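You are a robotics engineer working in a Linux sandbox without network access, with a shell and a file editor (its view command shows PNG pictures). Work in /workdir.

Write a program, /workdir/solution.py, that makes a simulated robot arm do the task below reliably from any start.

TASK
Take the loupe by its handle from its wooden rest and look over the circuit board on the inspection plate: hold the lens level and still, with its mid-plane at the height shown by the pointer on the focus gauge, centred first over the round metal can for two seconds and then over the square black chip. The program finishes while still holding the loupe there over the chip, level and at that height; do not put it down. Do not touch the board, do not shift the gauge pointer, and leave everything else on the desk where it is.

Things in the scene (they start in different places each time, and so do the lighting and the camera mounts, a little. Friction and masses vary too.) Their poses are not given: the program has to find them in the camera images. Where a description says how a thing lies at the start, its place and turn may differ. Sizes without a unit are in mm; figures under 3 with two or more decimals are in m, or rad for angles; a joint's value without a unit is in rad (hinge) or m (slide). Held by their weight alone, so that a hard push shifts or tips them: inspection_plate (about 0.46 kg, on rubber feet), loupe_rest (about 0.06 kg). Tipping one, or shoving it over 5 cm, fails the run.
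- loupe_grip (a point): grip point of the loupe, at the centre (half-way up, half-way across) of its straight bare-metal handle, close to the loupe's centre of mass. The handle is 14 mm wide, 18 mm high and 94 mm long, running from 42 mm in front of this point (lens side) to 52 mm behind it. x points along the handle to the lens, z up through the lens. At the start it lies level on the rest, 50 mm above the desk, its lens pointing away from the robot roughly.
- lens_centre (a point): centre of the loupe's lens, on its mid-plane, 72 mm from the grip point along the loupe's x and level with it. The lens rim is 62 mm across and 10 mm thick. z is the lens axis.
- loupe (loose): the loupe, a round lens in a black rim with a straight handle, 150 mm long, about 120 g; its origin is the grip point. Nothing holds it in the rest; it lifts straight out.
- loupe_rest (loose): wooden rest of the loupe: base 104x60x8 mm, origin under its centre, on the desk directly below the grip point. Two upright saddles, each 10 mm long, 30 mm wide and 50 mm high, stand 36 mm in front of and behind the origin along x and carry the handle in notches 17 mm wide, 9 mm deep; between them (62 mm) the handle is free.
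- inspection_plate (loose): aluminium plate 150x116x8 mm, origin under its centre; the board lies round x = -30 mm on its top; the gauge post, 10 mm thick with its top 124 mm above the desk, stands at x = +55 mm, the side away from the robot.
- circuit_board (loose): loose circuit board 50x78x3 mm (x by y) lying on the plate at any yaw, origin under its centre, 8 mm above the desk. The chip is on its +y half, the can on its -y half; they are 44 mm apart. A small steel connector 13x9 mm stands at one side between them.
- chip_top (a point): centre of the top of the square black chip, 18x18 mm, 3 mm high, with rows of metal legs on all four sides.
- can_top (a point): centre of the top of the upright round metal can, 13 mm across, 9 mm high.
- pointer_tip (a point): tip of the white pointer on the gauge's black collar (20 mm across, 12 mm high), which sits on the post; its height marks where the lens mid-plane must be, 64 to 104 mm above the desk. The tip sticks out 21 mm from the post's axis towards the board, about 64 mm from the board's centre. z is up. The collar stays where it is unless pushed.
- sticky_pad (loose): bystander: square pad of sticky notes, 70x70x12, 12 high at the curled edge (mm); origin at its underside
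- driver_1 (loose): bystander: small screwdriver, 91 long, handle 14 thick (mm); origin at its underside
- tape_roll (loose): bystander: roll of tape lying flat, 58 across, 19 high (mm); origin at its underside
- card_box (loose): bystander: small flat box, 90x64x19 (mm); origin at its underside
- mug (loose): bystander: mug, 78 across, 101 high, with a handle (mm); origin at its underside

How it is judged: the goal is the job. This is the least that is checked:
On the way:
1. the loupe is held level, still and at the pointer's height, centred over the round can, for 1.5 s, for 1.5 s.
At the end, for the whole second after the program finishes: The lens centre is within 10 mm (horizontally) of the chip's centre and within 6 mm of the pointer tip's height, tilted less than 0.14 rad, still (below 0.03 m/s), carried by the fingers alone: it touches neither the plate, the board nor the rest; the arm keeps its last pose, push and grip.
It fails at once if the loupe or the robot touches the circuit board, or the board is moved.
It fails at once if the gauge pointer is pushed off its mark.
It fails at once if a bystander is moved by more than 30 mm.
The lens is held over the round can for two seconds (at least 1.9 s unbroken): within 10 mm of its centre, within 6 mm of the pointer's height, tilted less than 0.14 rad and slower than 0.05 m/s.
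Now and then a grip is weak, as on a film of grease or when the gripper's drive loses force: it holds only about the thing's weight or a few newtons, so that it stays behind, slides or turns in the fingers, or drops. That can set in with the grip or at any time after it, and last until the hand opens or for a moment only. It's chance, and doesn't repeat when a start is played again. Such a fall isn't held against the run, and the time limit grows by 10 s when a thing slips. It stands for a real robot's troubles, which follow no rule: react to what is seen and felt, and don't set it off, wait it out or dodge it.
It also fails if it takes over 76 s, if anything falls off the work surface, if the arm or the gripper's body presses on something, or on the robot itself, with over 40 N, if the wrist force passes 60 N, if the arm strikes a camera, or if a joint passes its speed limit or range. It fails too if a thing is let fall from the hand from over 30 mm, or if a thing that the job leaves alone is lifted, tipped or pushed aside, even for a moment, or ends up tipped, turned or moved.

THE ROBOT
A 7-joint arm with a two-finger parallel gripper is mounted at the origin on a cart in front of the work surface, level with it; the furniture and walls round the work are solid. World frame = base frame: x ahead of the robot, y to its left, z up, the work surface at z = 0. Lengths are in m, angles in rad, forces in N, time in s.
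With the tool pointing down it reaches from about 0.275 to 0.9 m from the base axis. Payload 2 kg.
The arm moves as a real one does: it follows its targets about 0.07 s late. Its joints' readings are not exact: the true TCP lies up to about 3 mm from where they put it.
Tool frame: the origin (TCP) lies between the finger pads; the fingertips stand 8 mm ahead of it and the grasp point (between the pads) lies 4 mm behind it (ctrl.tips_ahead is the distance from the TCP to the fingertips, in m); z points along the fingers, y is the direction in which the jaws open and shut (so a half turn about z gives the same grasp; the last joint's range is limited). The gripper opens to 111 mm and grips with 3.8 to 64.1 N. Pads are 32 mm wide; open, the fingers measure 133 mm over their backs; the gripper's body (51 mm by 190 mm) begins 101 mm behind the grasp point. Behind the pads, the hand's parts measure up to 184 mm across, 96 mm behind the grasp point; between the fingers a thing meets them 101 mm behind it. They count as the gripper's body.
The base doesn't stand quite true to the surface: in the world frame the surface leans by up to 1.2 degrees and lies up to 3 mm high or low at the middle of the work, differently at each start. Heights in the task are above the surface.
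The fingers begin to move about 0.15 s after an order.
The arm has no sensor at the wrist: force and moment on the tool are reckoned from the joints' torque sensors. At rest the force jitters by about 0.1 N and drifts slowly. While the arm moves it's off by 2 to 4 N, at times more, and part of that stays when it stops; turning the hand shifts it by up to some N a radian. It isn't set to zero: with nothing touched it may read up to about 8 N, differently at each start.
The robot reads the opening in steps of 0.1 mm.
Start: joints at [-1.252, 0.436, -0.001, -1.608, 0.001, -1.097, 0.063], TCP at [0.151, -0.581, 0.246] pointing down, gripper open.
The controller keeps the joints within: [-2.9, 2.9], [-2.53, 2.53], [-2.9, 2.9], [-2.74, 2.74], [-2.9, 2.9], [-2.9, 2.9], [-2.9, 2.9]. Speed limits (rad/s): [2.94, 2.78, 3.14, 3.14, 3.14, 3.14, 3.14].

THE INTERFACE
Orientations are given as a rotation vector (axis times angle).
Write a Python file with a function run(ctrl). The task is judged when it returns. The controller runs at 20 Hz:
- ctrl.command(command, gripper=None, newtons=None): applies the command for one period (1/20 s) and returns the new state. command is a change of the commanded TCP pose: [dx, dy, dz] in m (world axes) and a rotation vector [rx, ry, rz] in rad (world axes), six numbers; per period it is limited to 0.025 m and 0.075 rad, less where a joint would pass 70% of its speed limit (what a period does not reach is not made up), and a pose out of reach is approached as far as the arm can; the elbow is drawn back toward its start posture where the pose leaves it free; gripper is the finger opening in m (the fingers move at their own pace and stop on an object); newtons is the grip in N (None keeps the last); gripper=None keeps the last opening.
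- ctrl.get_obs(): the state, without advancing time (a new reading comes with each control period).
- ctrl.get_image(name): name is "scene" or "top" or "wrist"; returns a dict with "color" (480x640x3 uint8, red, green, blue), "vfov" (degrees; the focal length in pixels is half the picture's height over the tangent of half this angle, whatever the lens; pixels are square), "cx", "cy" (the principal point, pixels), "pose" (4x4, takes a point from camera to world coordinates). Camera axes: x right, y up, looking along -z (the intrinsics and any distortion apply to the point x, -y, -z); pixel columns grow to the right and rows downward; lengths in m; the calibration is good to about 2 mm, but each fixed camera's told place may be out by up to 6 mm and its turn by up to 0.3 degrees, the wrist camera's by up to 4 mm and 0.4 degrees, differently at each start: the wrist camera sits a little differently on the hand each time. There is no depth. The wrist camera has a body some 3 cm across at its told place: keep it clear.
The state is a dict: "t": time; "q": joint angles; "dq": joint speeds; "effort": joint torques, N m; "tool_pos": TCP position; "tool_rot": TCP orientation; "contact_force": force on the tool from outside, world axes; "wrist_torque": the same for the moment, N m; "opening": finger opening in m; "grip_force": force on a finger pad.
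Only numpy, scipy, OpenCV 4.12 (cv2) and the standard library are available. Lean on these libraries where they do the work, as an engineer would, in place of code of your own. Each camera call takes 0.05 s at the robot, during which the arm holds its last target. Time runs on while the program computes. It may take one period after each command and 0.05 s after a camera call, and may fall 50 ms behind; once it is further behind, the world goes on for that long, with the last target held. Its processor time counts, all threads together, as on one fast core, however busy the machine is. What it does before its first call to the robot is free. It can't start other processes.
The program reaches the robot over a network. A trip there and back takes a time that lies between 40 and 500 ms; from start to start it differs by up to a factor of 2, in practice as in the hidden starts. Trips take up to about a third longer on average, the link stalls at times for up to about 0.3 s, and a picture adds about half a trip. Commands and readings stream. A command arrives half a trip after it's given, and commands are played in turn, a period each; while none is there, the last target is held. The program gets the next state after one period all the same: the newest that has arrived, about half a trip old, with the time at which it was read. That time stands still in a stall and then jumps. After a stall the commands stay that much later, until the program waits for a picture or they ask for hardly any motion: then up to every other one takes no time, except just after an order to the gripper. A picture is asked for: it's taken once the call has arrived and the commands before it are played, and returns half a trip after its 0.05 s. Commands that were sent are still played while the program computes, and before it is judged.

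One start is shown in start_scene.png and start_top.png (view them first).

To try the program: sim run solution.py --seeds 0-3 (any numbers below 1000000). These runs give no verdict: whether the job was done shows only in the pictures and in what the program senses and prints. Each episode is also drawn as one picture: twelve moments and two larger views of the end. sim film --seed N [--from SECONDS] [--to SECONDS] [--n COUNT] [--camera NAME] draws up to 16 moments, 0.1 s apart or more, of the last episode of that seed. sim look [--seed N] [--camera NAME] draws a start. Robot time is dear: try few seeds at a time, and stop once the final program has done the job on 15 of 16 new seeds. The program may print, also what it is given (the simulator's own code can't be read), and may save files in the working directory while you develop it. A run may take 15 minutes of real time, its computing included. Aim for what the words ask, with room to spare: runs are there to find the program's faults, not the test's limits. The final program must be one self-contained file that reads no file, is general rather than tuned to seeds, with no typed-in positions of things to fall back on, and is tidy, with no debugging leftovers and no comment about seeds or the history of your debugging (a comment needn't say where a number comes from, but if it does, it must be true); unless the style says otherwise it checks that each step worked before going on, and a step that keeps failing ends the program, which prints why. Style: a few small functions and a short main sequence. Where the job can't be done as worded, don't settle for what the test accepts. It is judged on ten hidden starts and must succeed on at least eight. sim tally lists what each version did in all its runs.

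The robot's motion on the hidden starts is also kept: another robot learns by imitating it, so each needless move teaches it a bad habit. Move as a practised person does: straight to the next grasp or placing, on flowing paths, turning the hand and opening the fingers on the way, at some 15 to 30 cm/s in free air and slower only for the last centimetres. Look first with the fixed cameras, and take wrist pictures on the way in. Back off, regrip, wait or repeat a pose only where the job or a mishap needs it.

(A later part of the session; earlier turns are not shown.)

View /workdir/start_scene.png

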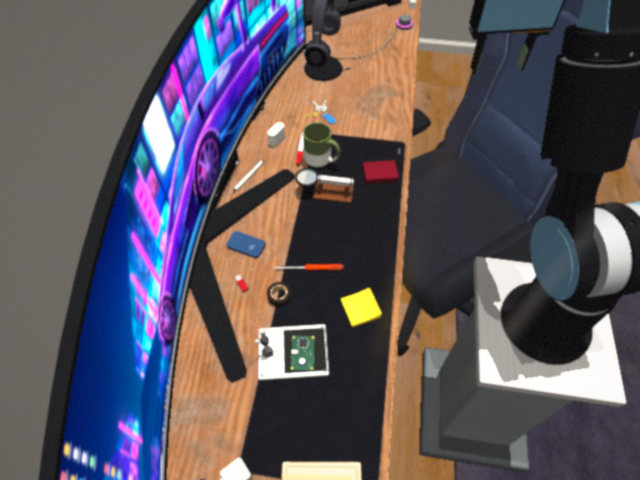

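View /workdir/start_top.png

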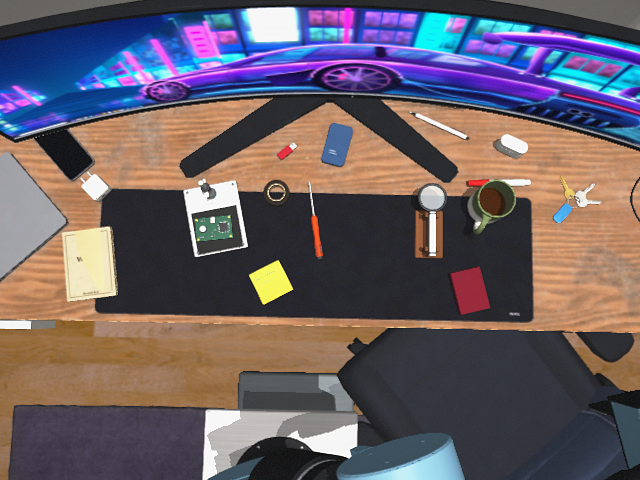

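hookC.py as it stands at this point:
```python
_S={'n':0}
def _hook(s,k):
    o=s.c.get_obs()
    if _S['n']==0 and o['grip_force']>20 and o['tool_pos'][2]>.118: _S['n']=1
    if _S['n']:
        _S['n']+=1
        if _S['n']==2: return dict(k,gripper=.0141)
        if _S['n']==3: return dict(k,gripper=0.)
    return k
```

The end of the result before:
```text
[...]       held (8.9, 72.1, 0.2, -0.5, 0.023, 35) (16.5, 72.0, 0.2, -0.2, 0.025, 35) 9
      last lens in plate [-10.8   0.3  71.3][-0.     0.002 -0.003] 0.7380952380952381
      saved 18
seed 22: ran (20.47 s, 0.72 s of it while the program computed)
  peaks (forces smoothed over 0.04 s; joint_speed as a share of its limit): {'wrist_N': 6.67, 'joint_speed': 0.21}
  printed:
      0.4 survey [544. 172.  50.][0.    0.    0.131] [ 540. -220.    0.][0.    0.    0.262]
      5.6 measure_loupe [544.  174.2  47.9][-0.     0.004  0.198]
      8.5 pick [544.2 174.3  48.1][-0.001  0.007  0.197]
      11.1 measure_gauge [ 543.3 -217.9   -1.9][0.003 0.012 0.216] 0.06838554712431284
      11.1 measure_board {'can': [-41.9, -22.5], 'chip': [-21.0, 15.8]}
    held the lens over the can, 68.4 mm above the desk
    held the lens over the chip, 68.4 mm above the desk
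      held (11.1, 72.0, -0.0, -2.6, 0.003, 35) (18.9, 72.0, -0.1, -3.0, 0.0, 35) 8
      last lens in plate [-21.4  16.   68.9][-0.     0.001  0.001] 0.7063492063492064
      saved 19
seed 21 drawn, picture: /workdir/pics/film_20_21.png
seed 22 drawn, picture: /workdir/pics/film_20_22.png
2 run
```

```bash
cd /workdir; sed -i 's/gripper=.0141/gripper=.0144/' hookC.py; cat solution.py devtail.py hookC.py > devC.py; sim run devC.py --seeds 21-22
```

```text
seed 21: ran (28.06 s, 0.92 s of it while the program computed)
  peaks (forces smoothed over 0.04 s; joint_speed as a share of its limit): {'wrist_N': 6.18, 'joint_speed': 0.18}
  printed:
      0.3 survey [ 568. -172.   50.][ 0.     0.    -0.393] [560. 244.   0.][ 0.     0.    -0.262]
      3.9 measure_loupe [ 565.2 -177.    53.3][-0.003 -0.008 -0.358]
      6.3 pick [ 565.5 -177.4   52.2][ 0.     0.01  -0.359]
    mishap: the grip is weak (the lens has moved 21 mm in the fingers)
      15.0 measure_loupe [ 566.2 -177.2   52.4][ 0.001  0.011 -0.359]
      17.0 pick [ 566.1 -177.3   52.2][ 0.001  0.012 -0.359]
      19.5 measure_gauge [553.  242.5  -3. ][-0.019  0.029 -0.22 ] 0.0715143363655834
      19.5 measure_board {'can': [-53.8, 7.8], 'chip': [-10.9, 0.2]}
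    held the lens over the can, 71.5 mm above the desk
    held the lens over the chip, 71.5 mm above the desk
      held (8.8, 70.0, 0.2, 20.2, -0.02, 35) (26.6, 72.1, 0.2, -3.3, 0.003, 35) 11
      last lens in plate [-10.8   0.5  71.3][-0.001  0.001  0.001] 0.6825396825396826
      saved 20
seed 22: ran (32.12 s, 1.06 s of it while the program computed)
  peaks (forces smoothed over 0.04 s; joint_speed as a share of its limit): {'wrist_N': 6.68, 'joint_speed': 0.21}
  printed:
      0.4 survey [544. 172.  50.][0.    0.    0.131] [ 540. -220.    0.][0.    0.    0.262]
      5.7 measure_loupe [544.  174.2  47.8][-0.001  0.004  0.198]
      8.5 pick [544.2 174.3  48. ][-0.001  0.007  0.197]
    mishap: the grip is weak (the lens has moved 10 mm in the fingers)
      17.9 measure_loupe [543.8 174.5  48.3][0.    0.003 0.197]
      20.2 pick [543.8 173.8  48.1][0.    0.007 0.196]
      22.9 measure_gauge [ 543.4 -217.9   -2. ][0.003 0.012 0.216] 0.06824592984565878
      22.9 measure_board {'can': [-41.9, -22.5], 'chip': [-21.0, 15.8]}
    held the lens over the can, 68.2 mm above the desk
    held the lens over the chip, 68.2 mm above the desk
      held (11.3, 71.6, -0.2, 6.9, -0.068, 35) (30.6, 72.1, -0.1, -2.9, -0.001, 35) 10
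      last lens in plate [-21.6  15.9  68.6][ 0.    -0.     0.001] 0.7063492063492064
      saved 21
seed 21 drawn, picture: /workdir/pics/film_22_21.png
seed 22 drawn, picture: /workdir/pics/film_22_22.png
2 run
```

```bash
cd /workdir; cat solution.py; awk 'length>112' solution.py; python3 -m pyflakes solution.py
```

```text
"""Take the loupe from its rest and hold it over the can, then over the chip.

Things are found roughly by template matching in a plan view and then measured by fitting
their outlines to the edges in a wrist picture. Poses are 4x4 matrices; units are m, rad, s, N.
"""
import cv2
import numpy as np
from numpy.linalg import inv, norm
from scipy.ndimage import convolve1d, gaussian_filter1d, map_coordinates
from scipy.optimize import least_squares
from scipy.spatial.transform import Rotation

PERIOD = 0.05
FAST, STEADY, SLOW, TURN_RATE = 0.28, 0.16, 0.07, 1.0
JAWS_OPEN, GRIP_FORCE, SET_DOWN_FORCE = 0.038, 35.0, 10.0
HANDLE_WIDTH, HANDLE_HEIGHT = 0.014, 0.018
GRIP_DEPTH = 0.004              # the handle's centre lies this far behind the TCP
REST_HEIGHT = 0.050
HOVER = 0.09                    # height over the loupe of the picture before the grasp
LENS = np.array([0.072, 0, 0])  # in the loupe's frame
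POST_X = 0.055                  # in the plate's frame
CAN_TIME, CHIP_TIME = 2.1, 0.3
ATTEMPTS = 5


class Failure(Exception):
    """The job cannot go on."""


class Mishap(Exception):
    """The loupe was missed, has slipped or is lost: it has to be gripped afresh."""


class NotThere(Mishap):
    """The loupe has to be searched for first."""


# ---------------------------------------------------------------- geometry

def pose(xyz=(0, 0, 0), rotvec=(0, 0, 0)):
    matrix = np.eye(4)
    matrix[:3, :3], matrix[:3, 3] = Rotation.from_rotvec(rotvec).as_matrix(), xyz
    return matrix


def apply(frame, points):
    return np.asarray(points) @ frame[:3, :3].T + frame[:3, 3]


def raised(frame, height):
    return pose((0, 0, height)) @ frame


def levelled(frame):
    """The upright pose with the same place and heading."""
    return pose(frame[:3, 3], (0, 0, np.arctan2(frame[1, 0], frame[0, 0])))


def difference(start, end):
    """Shift and rotation vector, in world axes, that take one pose to another."""
    turn = Rotation.from_matrix(end[:3, :3] @ start[:3, :3].T).as_rotvec()
    return np.r_[end[:3, 3] - start[:3, 3], turn]


def moved(start, change):
    """The pose whose difference from `start` is `change`."""
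    end = pose(rotvec=change[3:]) @ start
    end[:3, 3] = start[:3, 3] + change[:3]
    return end


def project(image, points):
    x, y, z = np.moveaxis(apply(inv(image["pose"]), points), -1, 0)
    focal = image["color"].shape[0] / 2 / np.tan(np.radians(image["vfov"]) / 2)
    return np.stack([image["cx"] - focal * x / z, image["cy"] + focal * y / z], -1)


def polyline(corners, pieces):
    """Short segments along the corners. Outlines run with their brighter side on the left."""
    points = np.linspace(corners[:-1], corners[1:], pieces + 1, axis=1)
    return np.stack([points[:, :-1], points[:, 1:]], 2).reshape(-1, 2, 3)


def arc(centre, radius, start, end, pieces):
    angle = np.linspace(start, end, pieces + 1)
    return polyline(centre + radius * np.c_[np.cos(angle), np.sin(angle), 0 * angle], 1)


# ---------------------------------------------------------------- picture tools

def whiteness(image):
    return image["color"].min(2).astype(np.float32)


def shades(image, gray, frame, points):
    """Logarithmic brightness at points of a frame, so that a shadow does not change a contrast."""
    return np.log(map_coordinates(gray, project(image, apply(frame, points)).T[::-1], order=1) + 20)


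def best(matches):
    return max(matches, key=lambda found: found[0])


def match(image, plane, pattern, size, yaws, reach, step):
    """Best (score, pose) of a flat pattern of half-size `size` within `reach` of a plane's origin."""
    half = round(size / step)
    nx, ny = np.round(np.broadcast_to(reach, 2) / step).astype(int)
    x, y = np.mgrid[-nx - half:nx + half + 1, -ny - half:ny + half + 1] * step
    pixels = project(image, apply(plane, np.stack([x, y, 0 * x], -1))).astype(np.float32)
    plan = cv2.remap(whiteness(image), pixels, None, cv2.INTER_LINEAR)
    x, y = np.mgrid[-half:half + 1, -half:half + 1] * step
    found = []
    for yaw in yaws:
        cos, sin = np.cos(yaw), np.sin(yaw)
        shade, mask = np.float32(pattern(x * cos + y * sin, y * cos - x * sin))
        scores = cv2.matchTemplate(plan, shade, cv2.TM_CCOEFF_NORMED, mask=mask)
        scores[~(abs(scores) <= 1)] = 0
        _, score, _, (col, row) = cv2.minMaxLoc(scores)
        found.append((score, plane @ pose(((row - nx) * step, (col - ny) * step, 0), (0, 0, yaw))))
    return best(found)


def find_edges(gray, segments, reach):
    """For each segment (in pixels): the strongest edge across it, its normal, and whether it is real."""
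    along = segments[:, 1] - segments[:, 0]
    normal = np.c_[along[:, 1], -along[:, 0]] / norm(along, axis=1)[:, None]
    offsets = np.arange(-reach - 2, reach + 2.1, 0.25)
    samples = segments.mean(1)[:, None] + offsets[:, None] * normal[:, None]
    profile = map_coordinates(gray, [samples[..., 1], samples[..., 0]], order=1, cval=np.nan)
    slope = 4 * np.nan_to_num(gaussian_filter1d(profile, 2.5, axis=1, order=1))[:, 8:-8]
    offsets, peak = offsets[8:-8], slope.max(1, keepdims=True)
    at_peak = offsets[slope.argmax(1), None]
    weight = np.maximum(slope - peak / 2, 0) * (abs(offsets - at_peak) < 2) + 1e-9
    points = segments.mean(1) + (weight @ offsets / weight.sum(1))[:, None] * normal
    return points, normal, (peak[:, 0] > 6) & (abs(at_peak[:, 0]) < reach)


def fit_outline(image, guess, outline, spread, reaches, extra=()):
    """Fit outline(*extra), placed near `guess`, to the picture's edges.

    `spread` is the expected error of the six pose values and the extras, `reaches` the search
    width in pixels of each round. Returns the pose, the extras and which segments lie on an edge.
    """
    gray, spread = whiteness(image), np.array(spread)
    values = start = np.r_[np.zeros(6), extra]

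    def drawn(v):
        return project(image, apply(guess @ pose(v[:3], v[3:6]), outline(*v[6:])))

    def misses(v):
        return ((drawn(v).mean(1) - points) * normal).sum(1)

    def cost(v):
        softness = reach / 4
        return np.r_[softness * np.arctan(misses(v)[seen] / softness), 0.5 * (v - start) / spread]

    for reach in reaches:
        points, normal, seen = find_edges(gray, drawn(values), reach)
        values = least_squares(cost, values, x_scale=spread, max_nfev=10).x
    return guess @ pose(values[:3], values[3:6]), values[6:], seen & (abs(misses(values)) < 1)


# ---------------------------------------------------------------- what things look like

def loupe_pattern(x, y):
    radius, handle = np.hypot(x - LENS[0], y), (x > -0.052) & (x < 0.040)
    return (0.6 * (radius < 0.026) + (handle & (abs(y) < HANDLE_WIDTH / 2)),
            (radius < 0.032) | (handle & (abs(y) < 0.016)))


def plate_pattern(x, y):
    dark_pad = (abs(x + 0.026) < 0.046) & (abs(y) < 0.050)
    return ((abs(x) < 0.075) & (abs(y) < 0.058) & ~dark_pad,
            (abs(x) < 0.083) & (abs(y) < 0.066) & (np.hypot(x + 0.030, y) > 0.030))


def can_pattern(x, y):
    return np.hypot(x, y) < 0.0065, np.hypot(x, y) < 0.010


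def chip_pattern(x, y):
    far, near = np.maximum(abs(x), abs(y)), np.minimum(abs(x), abs(y))
    return (abs(far - 0.0112) < 0.0017) & (near < 0.009), far < 0.015


def board_pattern(x, y):
    board = (abs(x) < 0.025) & (abs(y) < 0.039)
    connector = (abs(x + 0.018) < 0.0065) & (abs(y) < 0.0045)
    return (0.15 * board + connector + can_pattern(x, y + 0.022)[0] + 0.4 * chip_pattern(x, y - 0.022)[0],
            (abs(x) < 0.027) & (abs(y) < 0.041))


def pads_outline(opening):
    """Where the two finger pads meet the black fingers, in the tool's frame."""
    y = opening / 2 + 0.0028
    side = np.array([[0.014, y, 0.004], [0.014, y, -0.0535], [-0.013, y, -0.0535]])
    return np.r_[polyline(side[::-1], 10), polyline(side * [1, -1, 1], 10)]


LENS_OUTLINE = arc(LENS, 0.0261, 0, 2 * np.pi, 36)
LOUPE_OUTLINE = np.r_[LENS_OUTLINE,
                      polyline([(-0.020, -0.0069, 0.006), (0.033, -0.0069, 0.006)], 12),
                      polyline([(0.033, 0.0069, 0.006), (-0.020, 0.0069, 0.006)], 12)]
BAND = np.array([-0.0449, 0, 0.009])  # front edge of the dark band round the handle's end
BAND_OUTLINE = polyline([BAND + (0, 0.004, 0), BAND - (0, 0.004, 0)], 6)


def plate_outline(side):
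    """The dark pad, and the plate's rim except on the camera's side, where its flank shows."""
    pad = [(-0.072, -0.05), (-0.072, 0.05), (0.020, 0.05), (0.020, -0.05), (-0.072, -0.05)]
    rim = side * np.array([(-0.075, 0.058), (-0.075, -0.058), (0.075, -0.058), (0.075, 0.058)])
    return np.concatenate([polyline([(x, y, 0.008) for x, y in corners], 18) for corners in (pad, rim)])


def collar_outline(bearing, height, radius=0.0096):
    """The silhouette of the chamfered collar on either side of the post, as seen from a bearing."""
    arcs = [(-0.0047, 1.57, 0.6), (-0.0047, -0.6, -1.57), (0.0047, 2.3, 1.57), (0.0047, -1.57, -2.3)]
    return np.concatenate([arc((POST_X, 0, height + z), radius, bearing + a, bearing + b, 6)
                           for z, a, b in arcs])


# ---------------------------------------------------------------- finding things

def search_desk(image, pattern, height, max_yaw):
    """Best (score, pose) of a pattern anywhere in the work area."""
    yaws = np.radians(np.arange(-max_yaw, max_yaw + 1, 7.5))
    return match(image, pose((0.5, 0, height)), pattern, 0.108, yaws, (0.18, 0.42), 0.004)


def survey(image):
    """Rough poses of the loupe and the plate from the top camera."""
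    loupe_score, loupe = search_desk(image, loupe_pattern, REST_HEIGHT, 67.5)
    plate_score, plate = search_desk(image, plate_pattern, 0.008, 37.5)
    if min(loupe_score, plate_score) < 0.55:
        raise Failure("the top camera does not show the loupe and the plate")
    return loupe, raised(plate, -0.008)


def align_loupe(image, guess, tilt):
    """Pull a guess of the loupe's pose onto the lens and the sides of the handle."""
    spread = [0.01, 0.01, 0.02, tilt, tilt, 0.1]
    return fit_outline(image, guess, lambda: LOUPE_OUTLINE, spread, (14, 8, 4))[0]


def fit_loupe(image, guess):
    """The loupe's exact pose from a guess good to a few pixels, or None if it is not there."""
    loupe, _, on_edge = fit_outline(image, guess, lambda: np.r_[LOUPE_OUTLINE, BAND_OUTLINE],
                                    [0.005, 0.005, 0.005, 0.003, 0.01, 0.02], (4, 2))
    lens, handle = np.split(on_edge, [len(LENS_OUTLINE)])
    return loupe if lens.mean() > 0.7 and handle.mean() > 0.4 else None


def measure_loupe(image, guess, tilt):
    """The pose of a loupe lying within some centimetres of `guess` and about `tilt` of its slope."""
    _, rough = match(image, guess, loupe_pattern, 0.108, np.radians(np.arange(-12, 13, 3)), 0.03, 0.002)
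    lens, gray = align_loupe(image, rough, tilt) @ pose(LENS), whiteness(image)

    def band_contrast(loupe):
        cap, band, handle = shades(image, gray, loupe, BAND + np.outer([-0.0043, -0.0012, 0.002], [1, 0, 0]))
        return min(cap, handle) - band

    pitched = [lens @ pose(rotvec=(0, pitch, 0)) @ pose(-LENS) for pitch in np.arange(-2.5 * tilt, 2.6 * tilt, 0.005)]
    return fit_loupe(image, max(pitched, key=band_contrast))


def measure_gauge(image, guess, side):
    """The plate's pose and the pointer's height above the desk; the pointer is level with the collar's middle."""
    _, rough = match(image, raised(guess, 0.008), plate_pattern, 0.108,
                     np.radians(np.arange(-8, 9, 2)), 0.024, 0.002)
    spread, rim = [0.01, 0.01, 0.01, 0.015, 0.015, 0.1], plate_outline(side)
    plate, _, _ = fit_outline(image, raised(rough, -0.008), lambda: rim, spread, (8, 4))
    x, y, _ = apply(inv(plate), image["pose"][:3, 3])
    bearing, gray = np.arctan2(y, x - POST_X), whiteness(image)
    stand = np.r_[rim, arc((POST_X, 0, 0.124), 0.005, bearing - 1.2, bearing + 1.2, 16)]
    plate, _, _ = fit_outline(image, plate, lambda: stand, spread, (8, 3))

    def shade(height, radius):
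        return shades(image, gray, plate, collar_outline(bearing, height, radius).mean(1)).sum()

    height = max(np.arange(0.058, 0.111, 0.001), key=lambda h: shade(h, 0.0108) - shade(h, 0.0084))
    plate, (height,), on_edge = fit_outline(image, plate, lambda h: np.r_[stand, collar_outline(bearing, h)],
                                            spread + [0.01], (3, 2), [height])
    support = min(part.mean() for part in np.split(on_edge, [len(rim), len(stand)]))
    return (plate, height) if support > 0.55 and 0.060 < height < 0.108 else None


def measure_board(image, plate):
    """The can's and the chip's places (x, y) in the plate's frame."""
    _, board = match(image, plate @ pose((-0.026, 0, 0.015)), board_pattern, 0.05,
                     np.radians(np.arange(0, 360, 6)), (0.021, 0.015), 0.0015)
    yaws = np.radians([-4, 0, 4])
    can_score, can = match(image, board @ pose((0, -0.022, 0.005)), can_pattern, 0.011, [0], 0.006, 0.0005)
    chip_score, chip = match(image, board @ pose((0, 0.022, -0.003)), chip_pattern, 0.022, yaws, 0.006, 0.0005)
    can, chip = apply(inv(plate), [can[:3, 3], chip[:3, 3]])[:, :2]
    if can_score < 0.6 or chip_score < 0.4 or abs(norm(can - chip) - 0.044) > 0.003:
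        return None
    return {"can": can, "chip": chip}


# ---------------------------------------------------------------- the arm

class Arm:
    """Smooth moves, the jaws and the wrist camera. `held` is the loupe's pose in the tool's frame."""

    def __init__(self, ctrl):
        self.ctrl, self.held = ctrl, None
        image, self.obs = ctrl.get_image("wrist"), ctrl.get_obs()
        self.target = pose(self.obs["tool_pos"], self.obs["tool_rot"])
        # The finger pads in the picture show how the camera really sits on the hand.
        tool, _, on_edge = fit_outline(image, self.target, lambda: pads_outline(self.obs["opening"]),
                                       [0.003] * 3 + [0.002] * 3, (18, 10, 4, 2))
        self.mount = inv(tool if on_edge.mean() > 0.7 else self.target) @ image["pose"]
        self.told_to_tool = inv(image["pose"]) @ self.target

    def look(self):
        """A wrist picture with the corrected camera pose, and the tool's pose at that moment."""
        image = self.ctrl.get_image("wrist")
        self.obs, tool = self.ctrl.get_obs(), image["pose"] @ self.told_to_tool
        return dict(image, pose=tool @ self.mount), tool

    def step(self, change=np.zeros(6), **jaws):
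        self.obs, self.target = self.ctrl.command(change, **jaws), moved(self.target, change)

    def has_handle(self):
        return self.obs["opening"] > HANDLE_WIDTH - 0.003

    def grips_firmly(self):
        return abs(self.obs["opening"] - HANDLE_WIDTH) < 0.002 and self.obs["grip_force"] > 0.85 * GRIP_FORCE

    def move(self, *legs, **jaws):
        """Pass through the legs, each (tool pose, speed), with rounded corners and soft ends."""
        start = self.target
        knots = np.array([np.zeros(6)] + [difference(start, goal) for goal, _ in legs])
        spans = [max(norm(change[:3]) / speed, norm(change[3:]) / TURN_RATE, PERIOD)
                 for change, (_, speed) in zip(np.diff(knots, axis=0), legs)]
        times, window = np.r_[0, np.cumsum(spans)], np.hanning(13)[1:-1]
        ticks = np.arange(-4 * PERIOD, times[-1] + 6 * PERIOD, PERIOD)
        path = np.stack([np.interp(ticks, times, column) for column in knots.T], 1)
        for point in convolve1d(path, window / window.sum(), axis=0, mode="nearest"):
            change = difference(self.target, moved(start, point))
            self.step(change, **jaws)
            if self.held is not None and not self.has_handle():
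                for braking in np.linspace(change, 0, 7)[1:]:
                    self.step(braking)
                raise Mishap("the loupe has left the fingers")

    def jaws(self, opening, done):
        """Order an opening and wait, at most 1.5 s, until done() is true."""
        for _ in range(30):
            self.step(gripper=opening, newtons=GRIP_FORCE)
            if done():
                return True
        return False

    def release(self):
        self.held = None
        self.jaws(JAWS_OPEN, lambda: self.obs["opening"] > JAWS_OPEN - 0.01)


# ---------------------------------------------------------------- the job

def grasp_pose(loupe):
    """Tool pose on the grip point, camera over the lens, fingertips clear of the desk."""
    clear_of_desk = loupe[2, 3] > 0.025
    return loupe @ pose((0, 0, -GRIP_DEPTH if clear_of_desk else 0.002), (np.pi, 0, 0))


def pick(arm, guess, tilt):
    """Look at the loupe on the way in and grip it. Returns the pose it was taken from."""
    astride = norm(arm.target[:3, 3] - guess[:3, 3]) < 0.03
    if not astride:
        arm.move((raised(grasp_pose(guess), HOVER), FAST), gripper=JAWS_OPEN)
    loupe = measure_loupe(arm.look()[0], guess, 0.01 if astride else tilt)
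    if loupe is None:
        raise NotThere("the wrist camera does not show the loupe where it was expected")
    grasp = grasp_pose(loupe)
    arm.move(*([] if astride else [(raised(grasp, 0.025), STEADY)]), (grasp, SLOW))
    arm.jaws(0, lambda: arm.obs["opening"] < HANDLE_WIDTH + 0.002)
    image, tool = arm.look()
    loupe = fit_loupe(image, align_loupe(image, loupe, 0.001))
    if loupe is None or not arm.grips_firmly():
        raise Mishap(f"no firm grip on the handle ({arm.obs['grip_force']:.0f} N)")
    arm.held = inv(tool) @ loupe
    return loupe


def track_loupe(arm):
    """Take a wrist picture and update arm.held. Returns the picture and the loupe's pose."""
    image, tool = arm.look()
    guess = tool @ arm.held
    loupe = fit_loupe(image, guess)
    if loupe is None:
        _, rough = best(match(image, guess @ pose((0, 0, sag), (0, pitch, 0)), loupe_pattern,
                              0.108, [0], (0.03, 0.002), 0.002)
                        for sag in (0, -0.012) for pitch in np.linspace(-0.75, 0.75, 11))
        loupe = fit_loupe(image, align_loupe(image, rough, 0.05))
    if loupe is None or not arm.has_handle():
        raise Mishap("the loupe is no longer seen in the fingers")
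    arm.held = inv(tool) @ loupe
    return image, loupe


def check_grip(arm, gripped):
    """As track_loupe, but the grip must be firm and the loupe still as it was gripped."""
    image, loupe = track_loupe(arm)
    slide = norm(apply(arm.held, LENS) - apply(gripped, LENS))
    if slide > 0.004 or norm(difference(gripped, arm.held)[3:]) > 0.07 or not arm.grips_firmly():
        raise Mishap(f"the grip is weak (the lens has moved {1000 * slide:.0f} mm in the fingers)")
    return image, loupe


def lens_at(arm, plate, point):
    """Tool pose that puts the lens level at a point of the plate's frame, handle towards the robot."""
    return plate @ pose(point - LENS) @ inv(arm.held)


def side_view(arm, plate):
    """Tool pose beside the plate, on the hand's side of it, from which gauge and board show; and that side."""
    side = np.copysign(1, apply(inv(plate), arm.target[:3, 3])[1])
    return lens_at(arm, plate, np.array([0.035, 0.125 * side - 0.008, 0.175])), side


def read_plate(arm, gripped, guess, side):
    """The plate's pose, and in its frame the lens's place over each part."""
    for _ in range(3):
        image, _ = check_grip(arm, gripped)
        gauge = measure_gauge(image, guess, side)
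        parts = gauge and measure_board(image, gauge[0])
        if parts:
            plate, height = gauge
            # Over a part close to the gauge the lens gives way to the pointer by up to 3 mm.
            return plate, {name: np.array([x - np.clip(x + 0.007, 0, 0.003), y, height])
                           for name, (x, y) in parts.items()}
        arm.move((pose((0.008, -0.008 * side, 0.01)) @ arm.target, SLOW))
    raise Failure("the wrist camera cannot read the gauge and the board")


def hold(arm, gripped, plate, spot, duration):
    """Watch the lens until it has stayed on the spot for `duration`, setting it right if it is off.

    Returns the plate's pose as seen from there.
    """
    outline, since, corrections = plate_outline(1), None, 0
    while corrections < 4:
        image, loupe = check_grip(arm, gripped)
        seen, _, on_edge = fit_outline(image, plate, lambda: outline, [0.003] * 3 + [0.002] * 3, (6, 2))
        seen = seen if on_edge.mean() > 0.3 else plate
        error = difference(pose(spot), inv(seen) @ loupe @ pose(LENS))
        if norm(error[:2]) > 0.005 or abs(error[2]) > 0.0035 or norm(error[3:5]) > 0.07:
            arm.move((lens_at(arm, seen, spot), SLOW))
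            since, corrections = None, corrections + 1
            continue
        since = since or arm.obs["t"]
        if arm.obs["t"] - since >= duration:
            return seen
    raise Failure("the lens does not stay on its spot")


def inspect(arm, plate, to_do):
    """Lift the loupe, read the plate on the way in, and hold the lens over each part left in to_do."""
    gripped = arm.held
    view, side = side_view(arm, plate)
    arm.move((raised(arm.target, 0.065), STEADY), (view, FAST))
    plate, spots = read_plate(arm, gripped, plate, side)
    entry = [(lens_at(arm, plate, spots[to_do[0][0]] + [-0.012, 0.025 * side, 0.02]), STEADY)]
    while to_do:
        name, duration = to_do[0]
        arm.move(*entry, (lens_at(arm, plate, spots[name]), SLOW))
        plate = hold(arm, gripped, plate, spots[name], duration)
        print(f"held the lens over the {name}, {1000 * spots[name][2]:.1f} mm above the desk")
        entry = []
        to_do.pop(0)


def put_back(arm, plate, place):
    """Lay a slipping loupe back where it was taken from, leaving the plate sideways, clear of the gauge."""
    _, across, _ = apply(inv(plate), arm.target[:3, 3])
    side = np.copysign(1, apply(inv(plate), place[:3, 3])[1])
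    aside = pose(plate[:3, :3] @ [-0.01, 0.1 * side - across, 0.02]) @ arm.target
    arm.move(*([(aside, STEADY)] if side * across < 0.08 else []),
             (raised(place, 0.05) @ inv(arm.held), STEADY))
    track_loupe(arm)
    arm.move((raised(place, 0.015) @ inv(arm.held), SLOW))
    arm.move((raised(place, 0.0005) @ inv(arm.held), SLOW / 2), newtons=SET_DOWN_FORCE)


def find_again(arm):
    """Rough pose of a lost loupe, on the rest or on the desk: by the wrist camera, or else the top one."""
    x, y, z = arm.target[:3, 3]
    heights = HANDLE_HEIGHT / 2, REST_HEIGHT
    lookout = levelled(arm.target) @ pose((-0.02, 0, 0.22 - z), (np.pi, 0, 0))
    arm.move((raised(arm.target, max(0.1 - z, 0)), STEADY), (lookout, FAST))
    image, _ = arm.look()
    for height in heights:
        _, rough = match(image, pose((x, y, height)), loupe_pattern, 0.108,
                         np.radians(np.arange(-150, 151, 10)), (0.08, 0.2), 0.004)
        loupe = measure_loupe(image, rough, 0.1)
        if loupe is not None:
            return levelled(loupe)
    arm.move((pose((0.3 - x, 0, 0.02)) @ lookout, FAST))
    image = arm.ctrl.get_image("top")
    score, rough = best(search_desk(image, loupe_pattern, height, 150) for height in heights)
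    if score < 0.55:
        raise Failure("no camera shows the loupe")
    return rough


def recover(arm, plate, place, mishap):
    """Free the hand after a mishap, and say where the loupe should now lie."""
    print("mishap:", mishap)
    if arm.held is not None and arm.has_handle():
        try:
            put_back(arm, plate, place)
        except Mishap as further:
            print("mishap:", further)
    arm.release()
    left_behind = norm(arm.target[:2, 3] - place[:2, 3]) < 0.07
    return place if left_behind and not isinstance(mishap, NotThere) else find_again(arm)


def run(ctrl):
    try:
        loupe, plate = survey(ctrl.get_image("top"))
        arm, tilt = Arm(ctrl), 0.01
        to_do = [("can", CAN_TIME), ("chip", CHIP_TIME)]
        for _ in range(ATTEMPTS):
            try:
                loupe = pick(arm, loupe, tilt)
                return inspect(arm, plate, to_do)
            except Mishap as mishap:
                loupe, tilt = recover(arm, plate, loupe, mishap), 0.1
        raise Failure(f"no lasting grip on the loupe in {ATTEMPTS} attempts")
    except Failure as failure:
        print("stopped:", failure)
    pitched = [lens @ pose(rotvec=(0, pitch, 0)) @ pose(-LENS) for pitch in np.arange(-2.5 * tilt, 2.6 * tilt, 0.005)]
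    """The plate's pose and the pointer's height above the desk; the pointer is level with the collar's middle."""
```

```bash
cd /workdir; python3 - <<'E'
s=open('solution.py').read()
def rep(a,b):
    global s
    assert s.count(a)==1,a
    s=s.replace(a,b)
rep('''    pitched = [lens @ pose(rotvec=(0, pitch, 0)) @ pose(-LENS) for pitch in np.arange(-2.5 * tilt, 2.6 * tilt, 0.005)]
''','''    pitches = np.arange(-2.5 * tilt, 2.6 * tilt, 0.005)
    pitched = [lens @ pose(rotvec=(0, pitch, 0)) @ pose(-LENS) for pitch in pitches]
''')
rep('''"""The plate's pose and the pointer's height above the desk; the pointer is level with the collar's middle."""''',
'''"""The plate's pose and the pointer's height above the desk, or None.

    The white pointer hardly shows against the plate, but it is level with the black collar's middle.
    """''')
rep('''places (x, y) in the plate's frame."""''','''places (x, y) in the plate's frame, or None."""''')
rep('''            if done():
                return True
        return False
''','''            if done():
                return
        raise Failure(f"the jaws are stuck at {1000 * self.obs['opening']:.0f} mm")
''')
rep('''arm.jaws(0, lambda: arm.obs["opening"] < HANDLE_WIDTH + 0.002)''','''arm.jaws(0, lambda: arm.obs["opening"] < HANDLE_WIDTH + 0.002 or arm.obs["grip_force"] > 1)''')
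rep('''"""Order an opening and wait, at most 1.5 s, until''','''"""Order an opening and wait, at most 3 s, until''')
rep("for _ in range(30):","for _ in range(60):")
rep("    Returns the plate's pose as seen from there.","    Returns the plate's pose as seen from there, and the lens's remaining error.")
rep("            return seen\n","            return seen, error\n")
rep('''        plate = hold(arm, gripped, plate, spots[name], duration)
        print(f"held the lens over the {name}, {1000 * spots[name][2]:.1f} mm above the desk")
''','''        plate, error = hold(arm, gripped, plate, spots[name], duration)
        print(f"lens over the {name}, pointer at {1000 * spots[name][2]:.1f} mm: {1000 * norm(error[:2]):.1f} mm "
              f"aside, {1000 * error[2]:+.1f} mm in height, tilted {norm(error[3:5]):.3f} rad")
''')
rep('''print(f"lens over the {name}, pointer at {1000 * spots[name][2]:.1f} mm: {1000 * norm(error[:2]):.1f} mm "
              f"aside, {1000 * error[2]:+.1f} mm in height, tilted {norm(error[3:5]):.3f} rad")''',
'''print(f"lens over the {name}, pointer at {1000 * spots[name][2]:.1f} mm; off its aim by "
              f"{1000 * norm(error[:2]):.1f} mm across, {1000 * error[2]:+.1f} mm up, {norm(error[3:5]):.3f} rad")''')
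rep("def loupe_pattern(x, y):","# A pattern gives, for points of a thing's own plane, how white they are and which of them count.\n\ndef loupe_pattern(x, y):")
rep("POST_X = 0.055 ","SPAN = 0.108                    # loupe and plate fit within this distance of their origins\nPOST_X = 0.055 ")
s=s.replace("pattern, 0.108,","pattern, SPAN,").replace("                              0.108, [0]","                              SPAN, [0]")
rep("    def step(self, change=np.zeros(6), **jaws):","    def step(self, change, **jaws):")
rep("self.step(gripper=opening,","self.step(np.zeros(6), gripper=opening,")
open('solution.py','w').write(s)
E
grep -n "0\.108" solution.py; sim run solution.py --seeds 100-107
```

```text
21:SPAN = 0.108                    # loupe and plate fit within this distance of their origins
291:    return (plate, height) if support > 0.55 and 0.060 < height < 0.108 else None
seed 100: ran (18.6 s, 0.36 s of it while the program computed)
  peaks (forces smoothed over 0.04 s; joint_speed as a share of its limit): {'wrist_N': 6.63, 'joint_speed': 0.32}
  printed:
    lens over the can, pointer at 77.4 mm; off its aim by 1.2 mm across, +0.8 mm up, 0.001 rad
    lens over the chip, pointer at 77.4 mm; off its aim by 0.8 mm across, -0.8 mm up, 0.002 rad
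seed 101: ran (19.02 s, 1.02 s of it while the program computed)
  peaks (forces smoothed over 0.04 s; joint_speed as a share of its limit): {'wrist_N': 7.43, 'joint_speed': 0.21}
  printed:
    lens over the can, pointer at 78.3 mm; off its aim by 1.5 mm across, +0.4 mm up, 0.002 rad
    lens over the chip, pointer at 78.3 mm; off its aim by 0.6 mm across, -0.7 mm up, 0.001 rad
seed 102: ran (17.1 s, 0.48 s of it while the program computed)
  peaks (forces smoothed over 0.04 s; joint_speed as a share of its limit): {'wrist_N': 6.25, 'joint_speed': 0.17}
  printed:
    lens over the can, pointer at 70.6 mm; off its aim by 2.1 mm across, -0.1 mm up, 0.002 rad
    lens over the chip, pointer at 70.6 mm; off its aim by 0.8 mm across, +0.7 mm up, 0.001 rad
seed 103: ran (18.7 s, 0.69 s of it while the program computed)
  peaks (forces smoothed over 0.04 s; joint_speed as a share of its limit): {'wrist_N': 7.07, 'joint_speed': 0.18}
  printed:
    lens over the can, pointer at 65.7 mm; off its aim by 0.4 mm across, -0.3 mm up, 0.001 rad
    lens over the chip, pointer at 65.7 mm; off its aim by 0.1 mm across, -0.1 mm up, 0.002 rad
seed 104: ran (17.88 s, 0.82 s of it while the program computed)
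  peaks (forces smoothed over 0.04 s; joint_speed as a share of its limit): {'wrist_N': 6.16, 'joint_speed': 0.16}
  printed:
    lens over the can, pointer at 74.8 mm; off its aim by 1.3 mm across, +0.5 mm up, 0.003 rad
    lens over the chip, pointer at 74.8 mm; off its aim by 0.3 mm across, +0.6 mm up, 0.002 rad
seed 105: ran (19.36 s, 0.57 s of it while the program computed)
  peaks (forces smoothed over 0.04 s; joint_speed as a share of its limit): {'wrist_N': 6.36, 'joint_speed': 0.18}
  printed:
    lens over the can, pointer at 84.0 mm; off its aim by 1.6 mm across, +1.1 mm up, 0.001 rad
    lens over the chip, pointer at 84.0 mm; off its aim by 0.3 mm across, +1.3 mm up, 0.002 rad
seed 106: ran (18.42 s, 0.42 s of it while the program computed)
  peaks (forces smoothed over 0.04 s; joint_speed as a share of its limit): {'wrist_N': 6.48, 'joint_speed': 0.18}
  printed:
    lens over the can, pointer at 80.3 mm; off its aim by 0.5 mm across, -0.9 mm up, 0.002 rad
    lens over the chip, pointer at 80.3 mm; off its aim by 0.4 mm across, +1.0 mm up, 0.003 rad
seed 107: ran (18.81 s, 0.64 s of it while the program computed)
  peaks (forces smoothed over 0.04 s; joint_speed as a share of its limit): {'wrist_N': 6.34, 'joint_speed': 0.17}
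  printed:
    lens over the can, pointer at 76.9 mm; off its aim by 2.0 mm across, +0.7 mm up, 0.001 rad
    lens over the chip, pointer at 76.9 mm; off its aim by 0.4 mm across, +1.0 mm up, 0.000 rad
seed 100 drawn, picture: /workdir/pics/film_30_100.png
seed 101 drawn, picture: /workdir/pics/film_30_101.png
seed 102 drawn, picture: /workdir/pics/film_30_102.png
seed 103 drawn, picture: /workdir/pics/film_30_103.png
seed 104 drawn, picture: /workdir/pics/film_30_104.png
seed 105 drawn, picture: /workdir/pics/film_30_105.png
seed 106 drawn, picture: /workdir/pics/film_30_106.png
seed 107 drawn, picture: /workdir/pics/film_30_107.png
8 run
```

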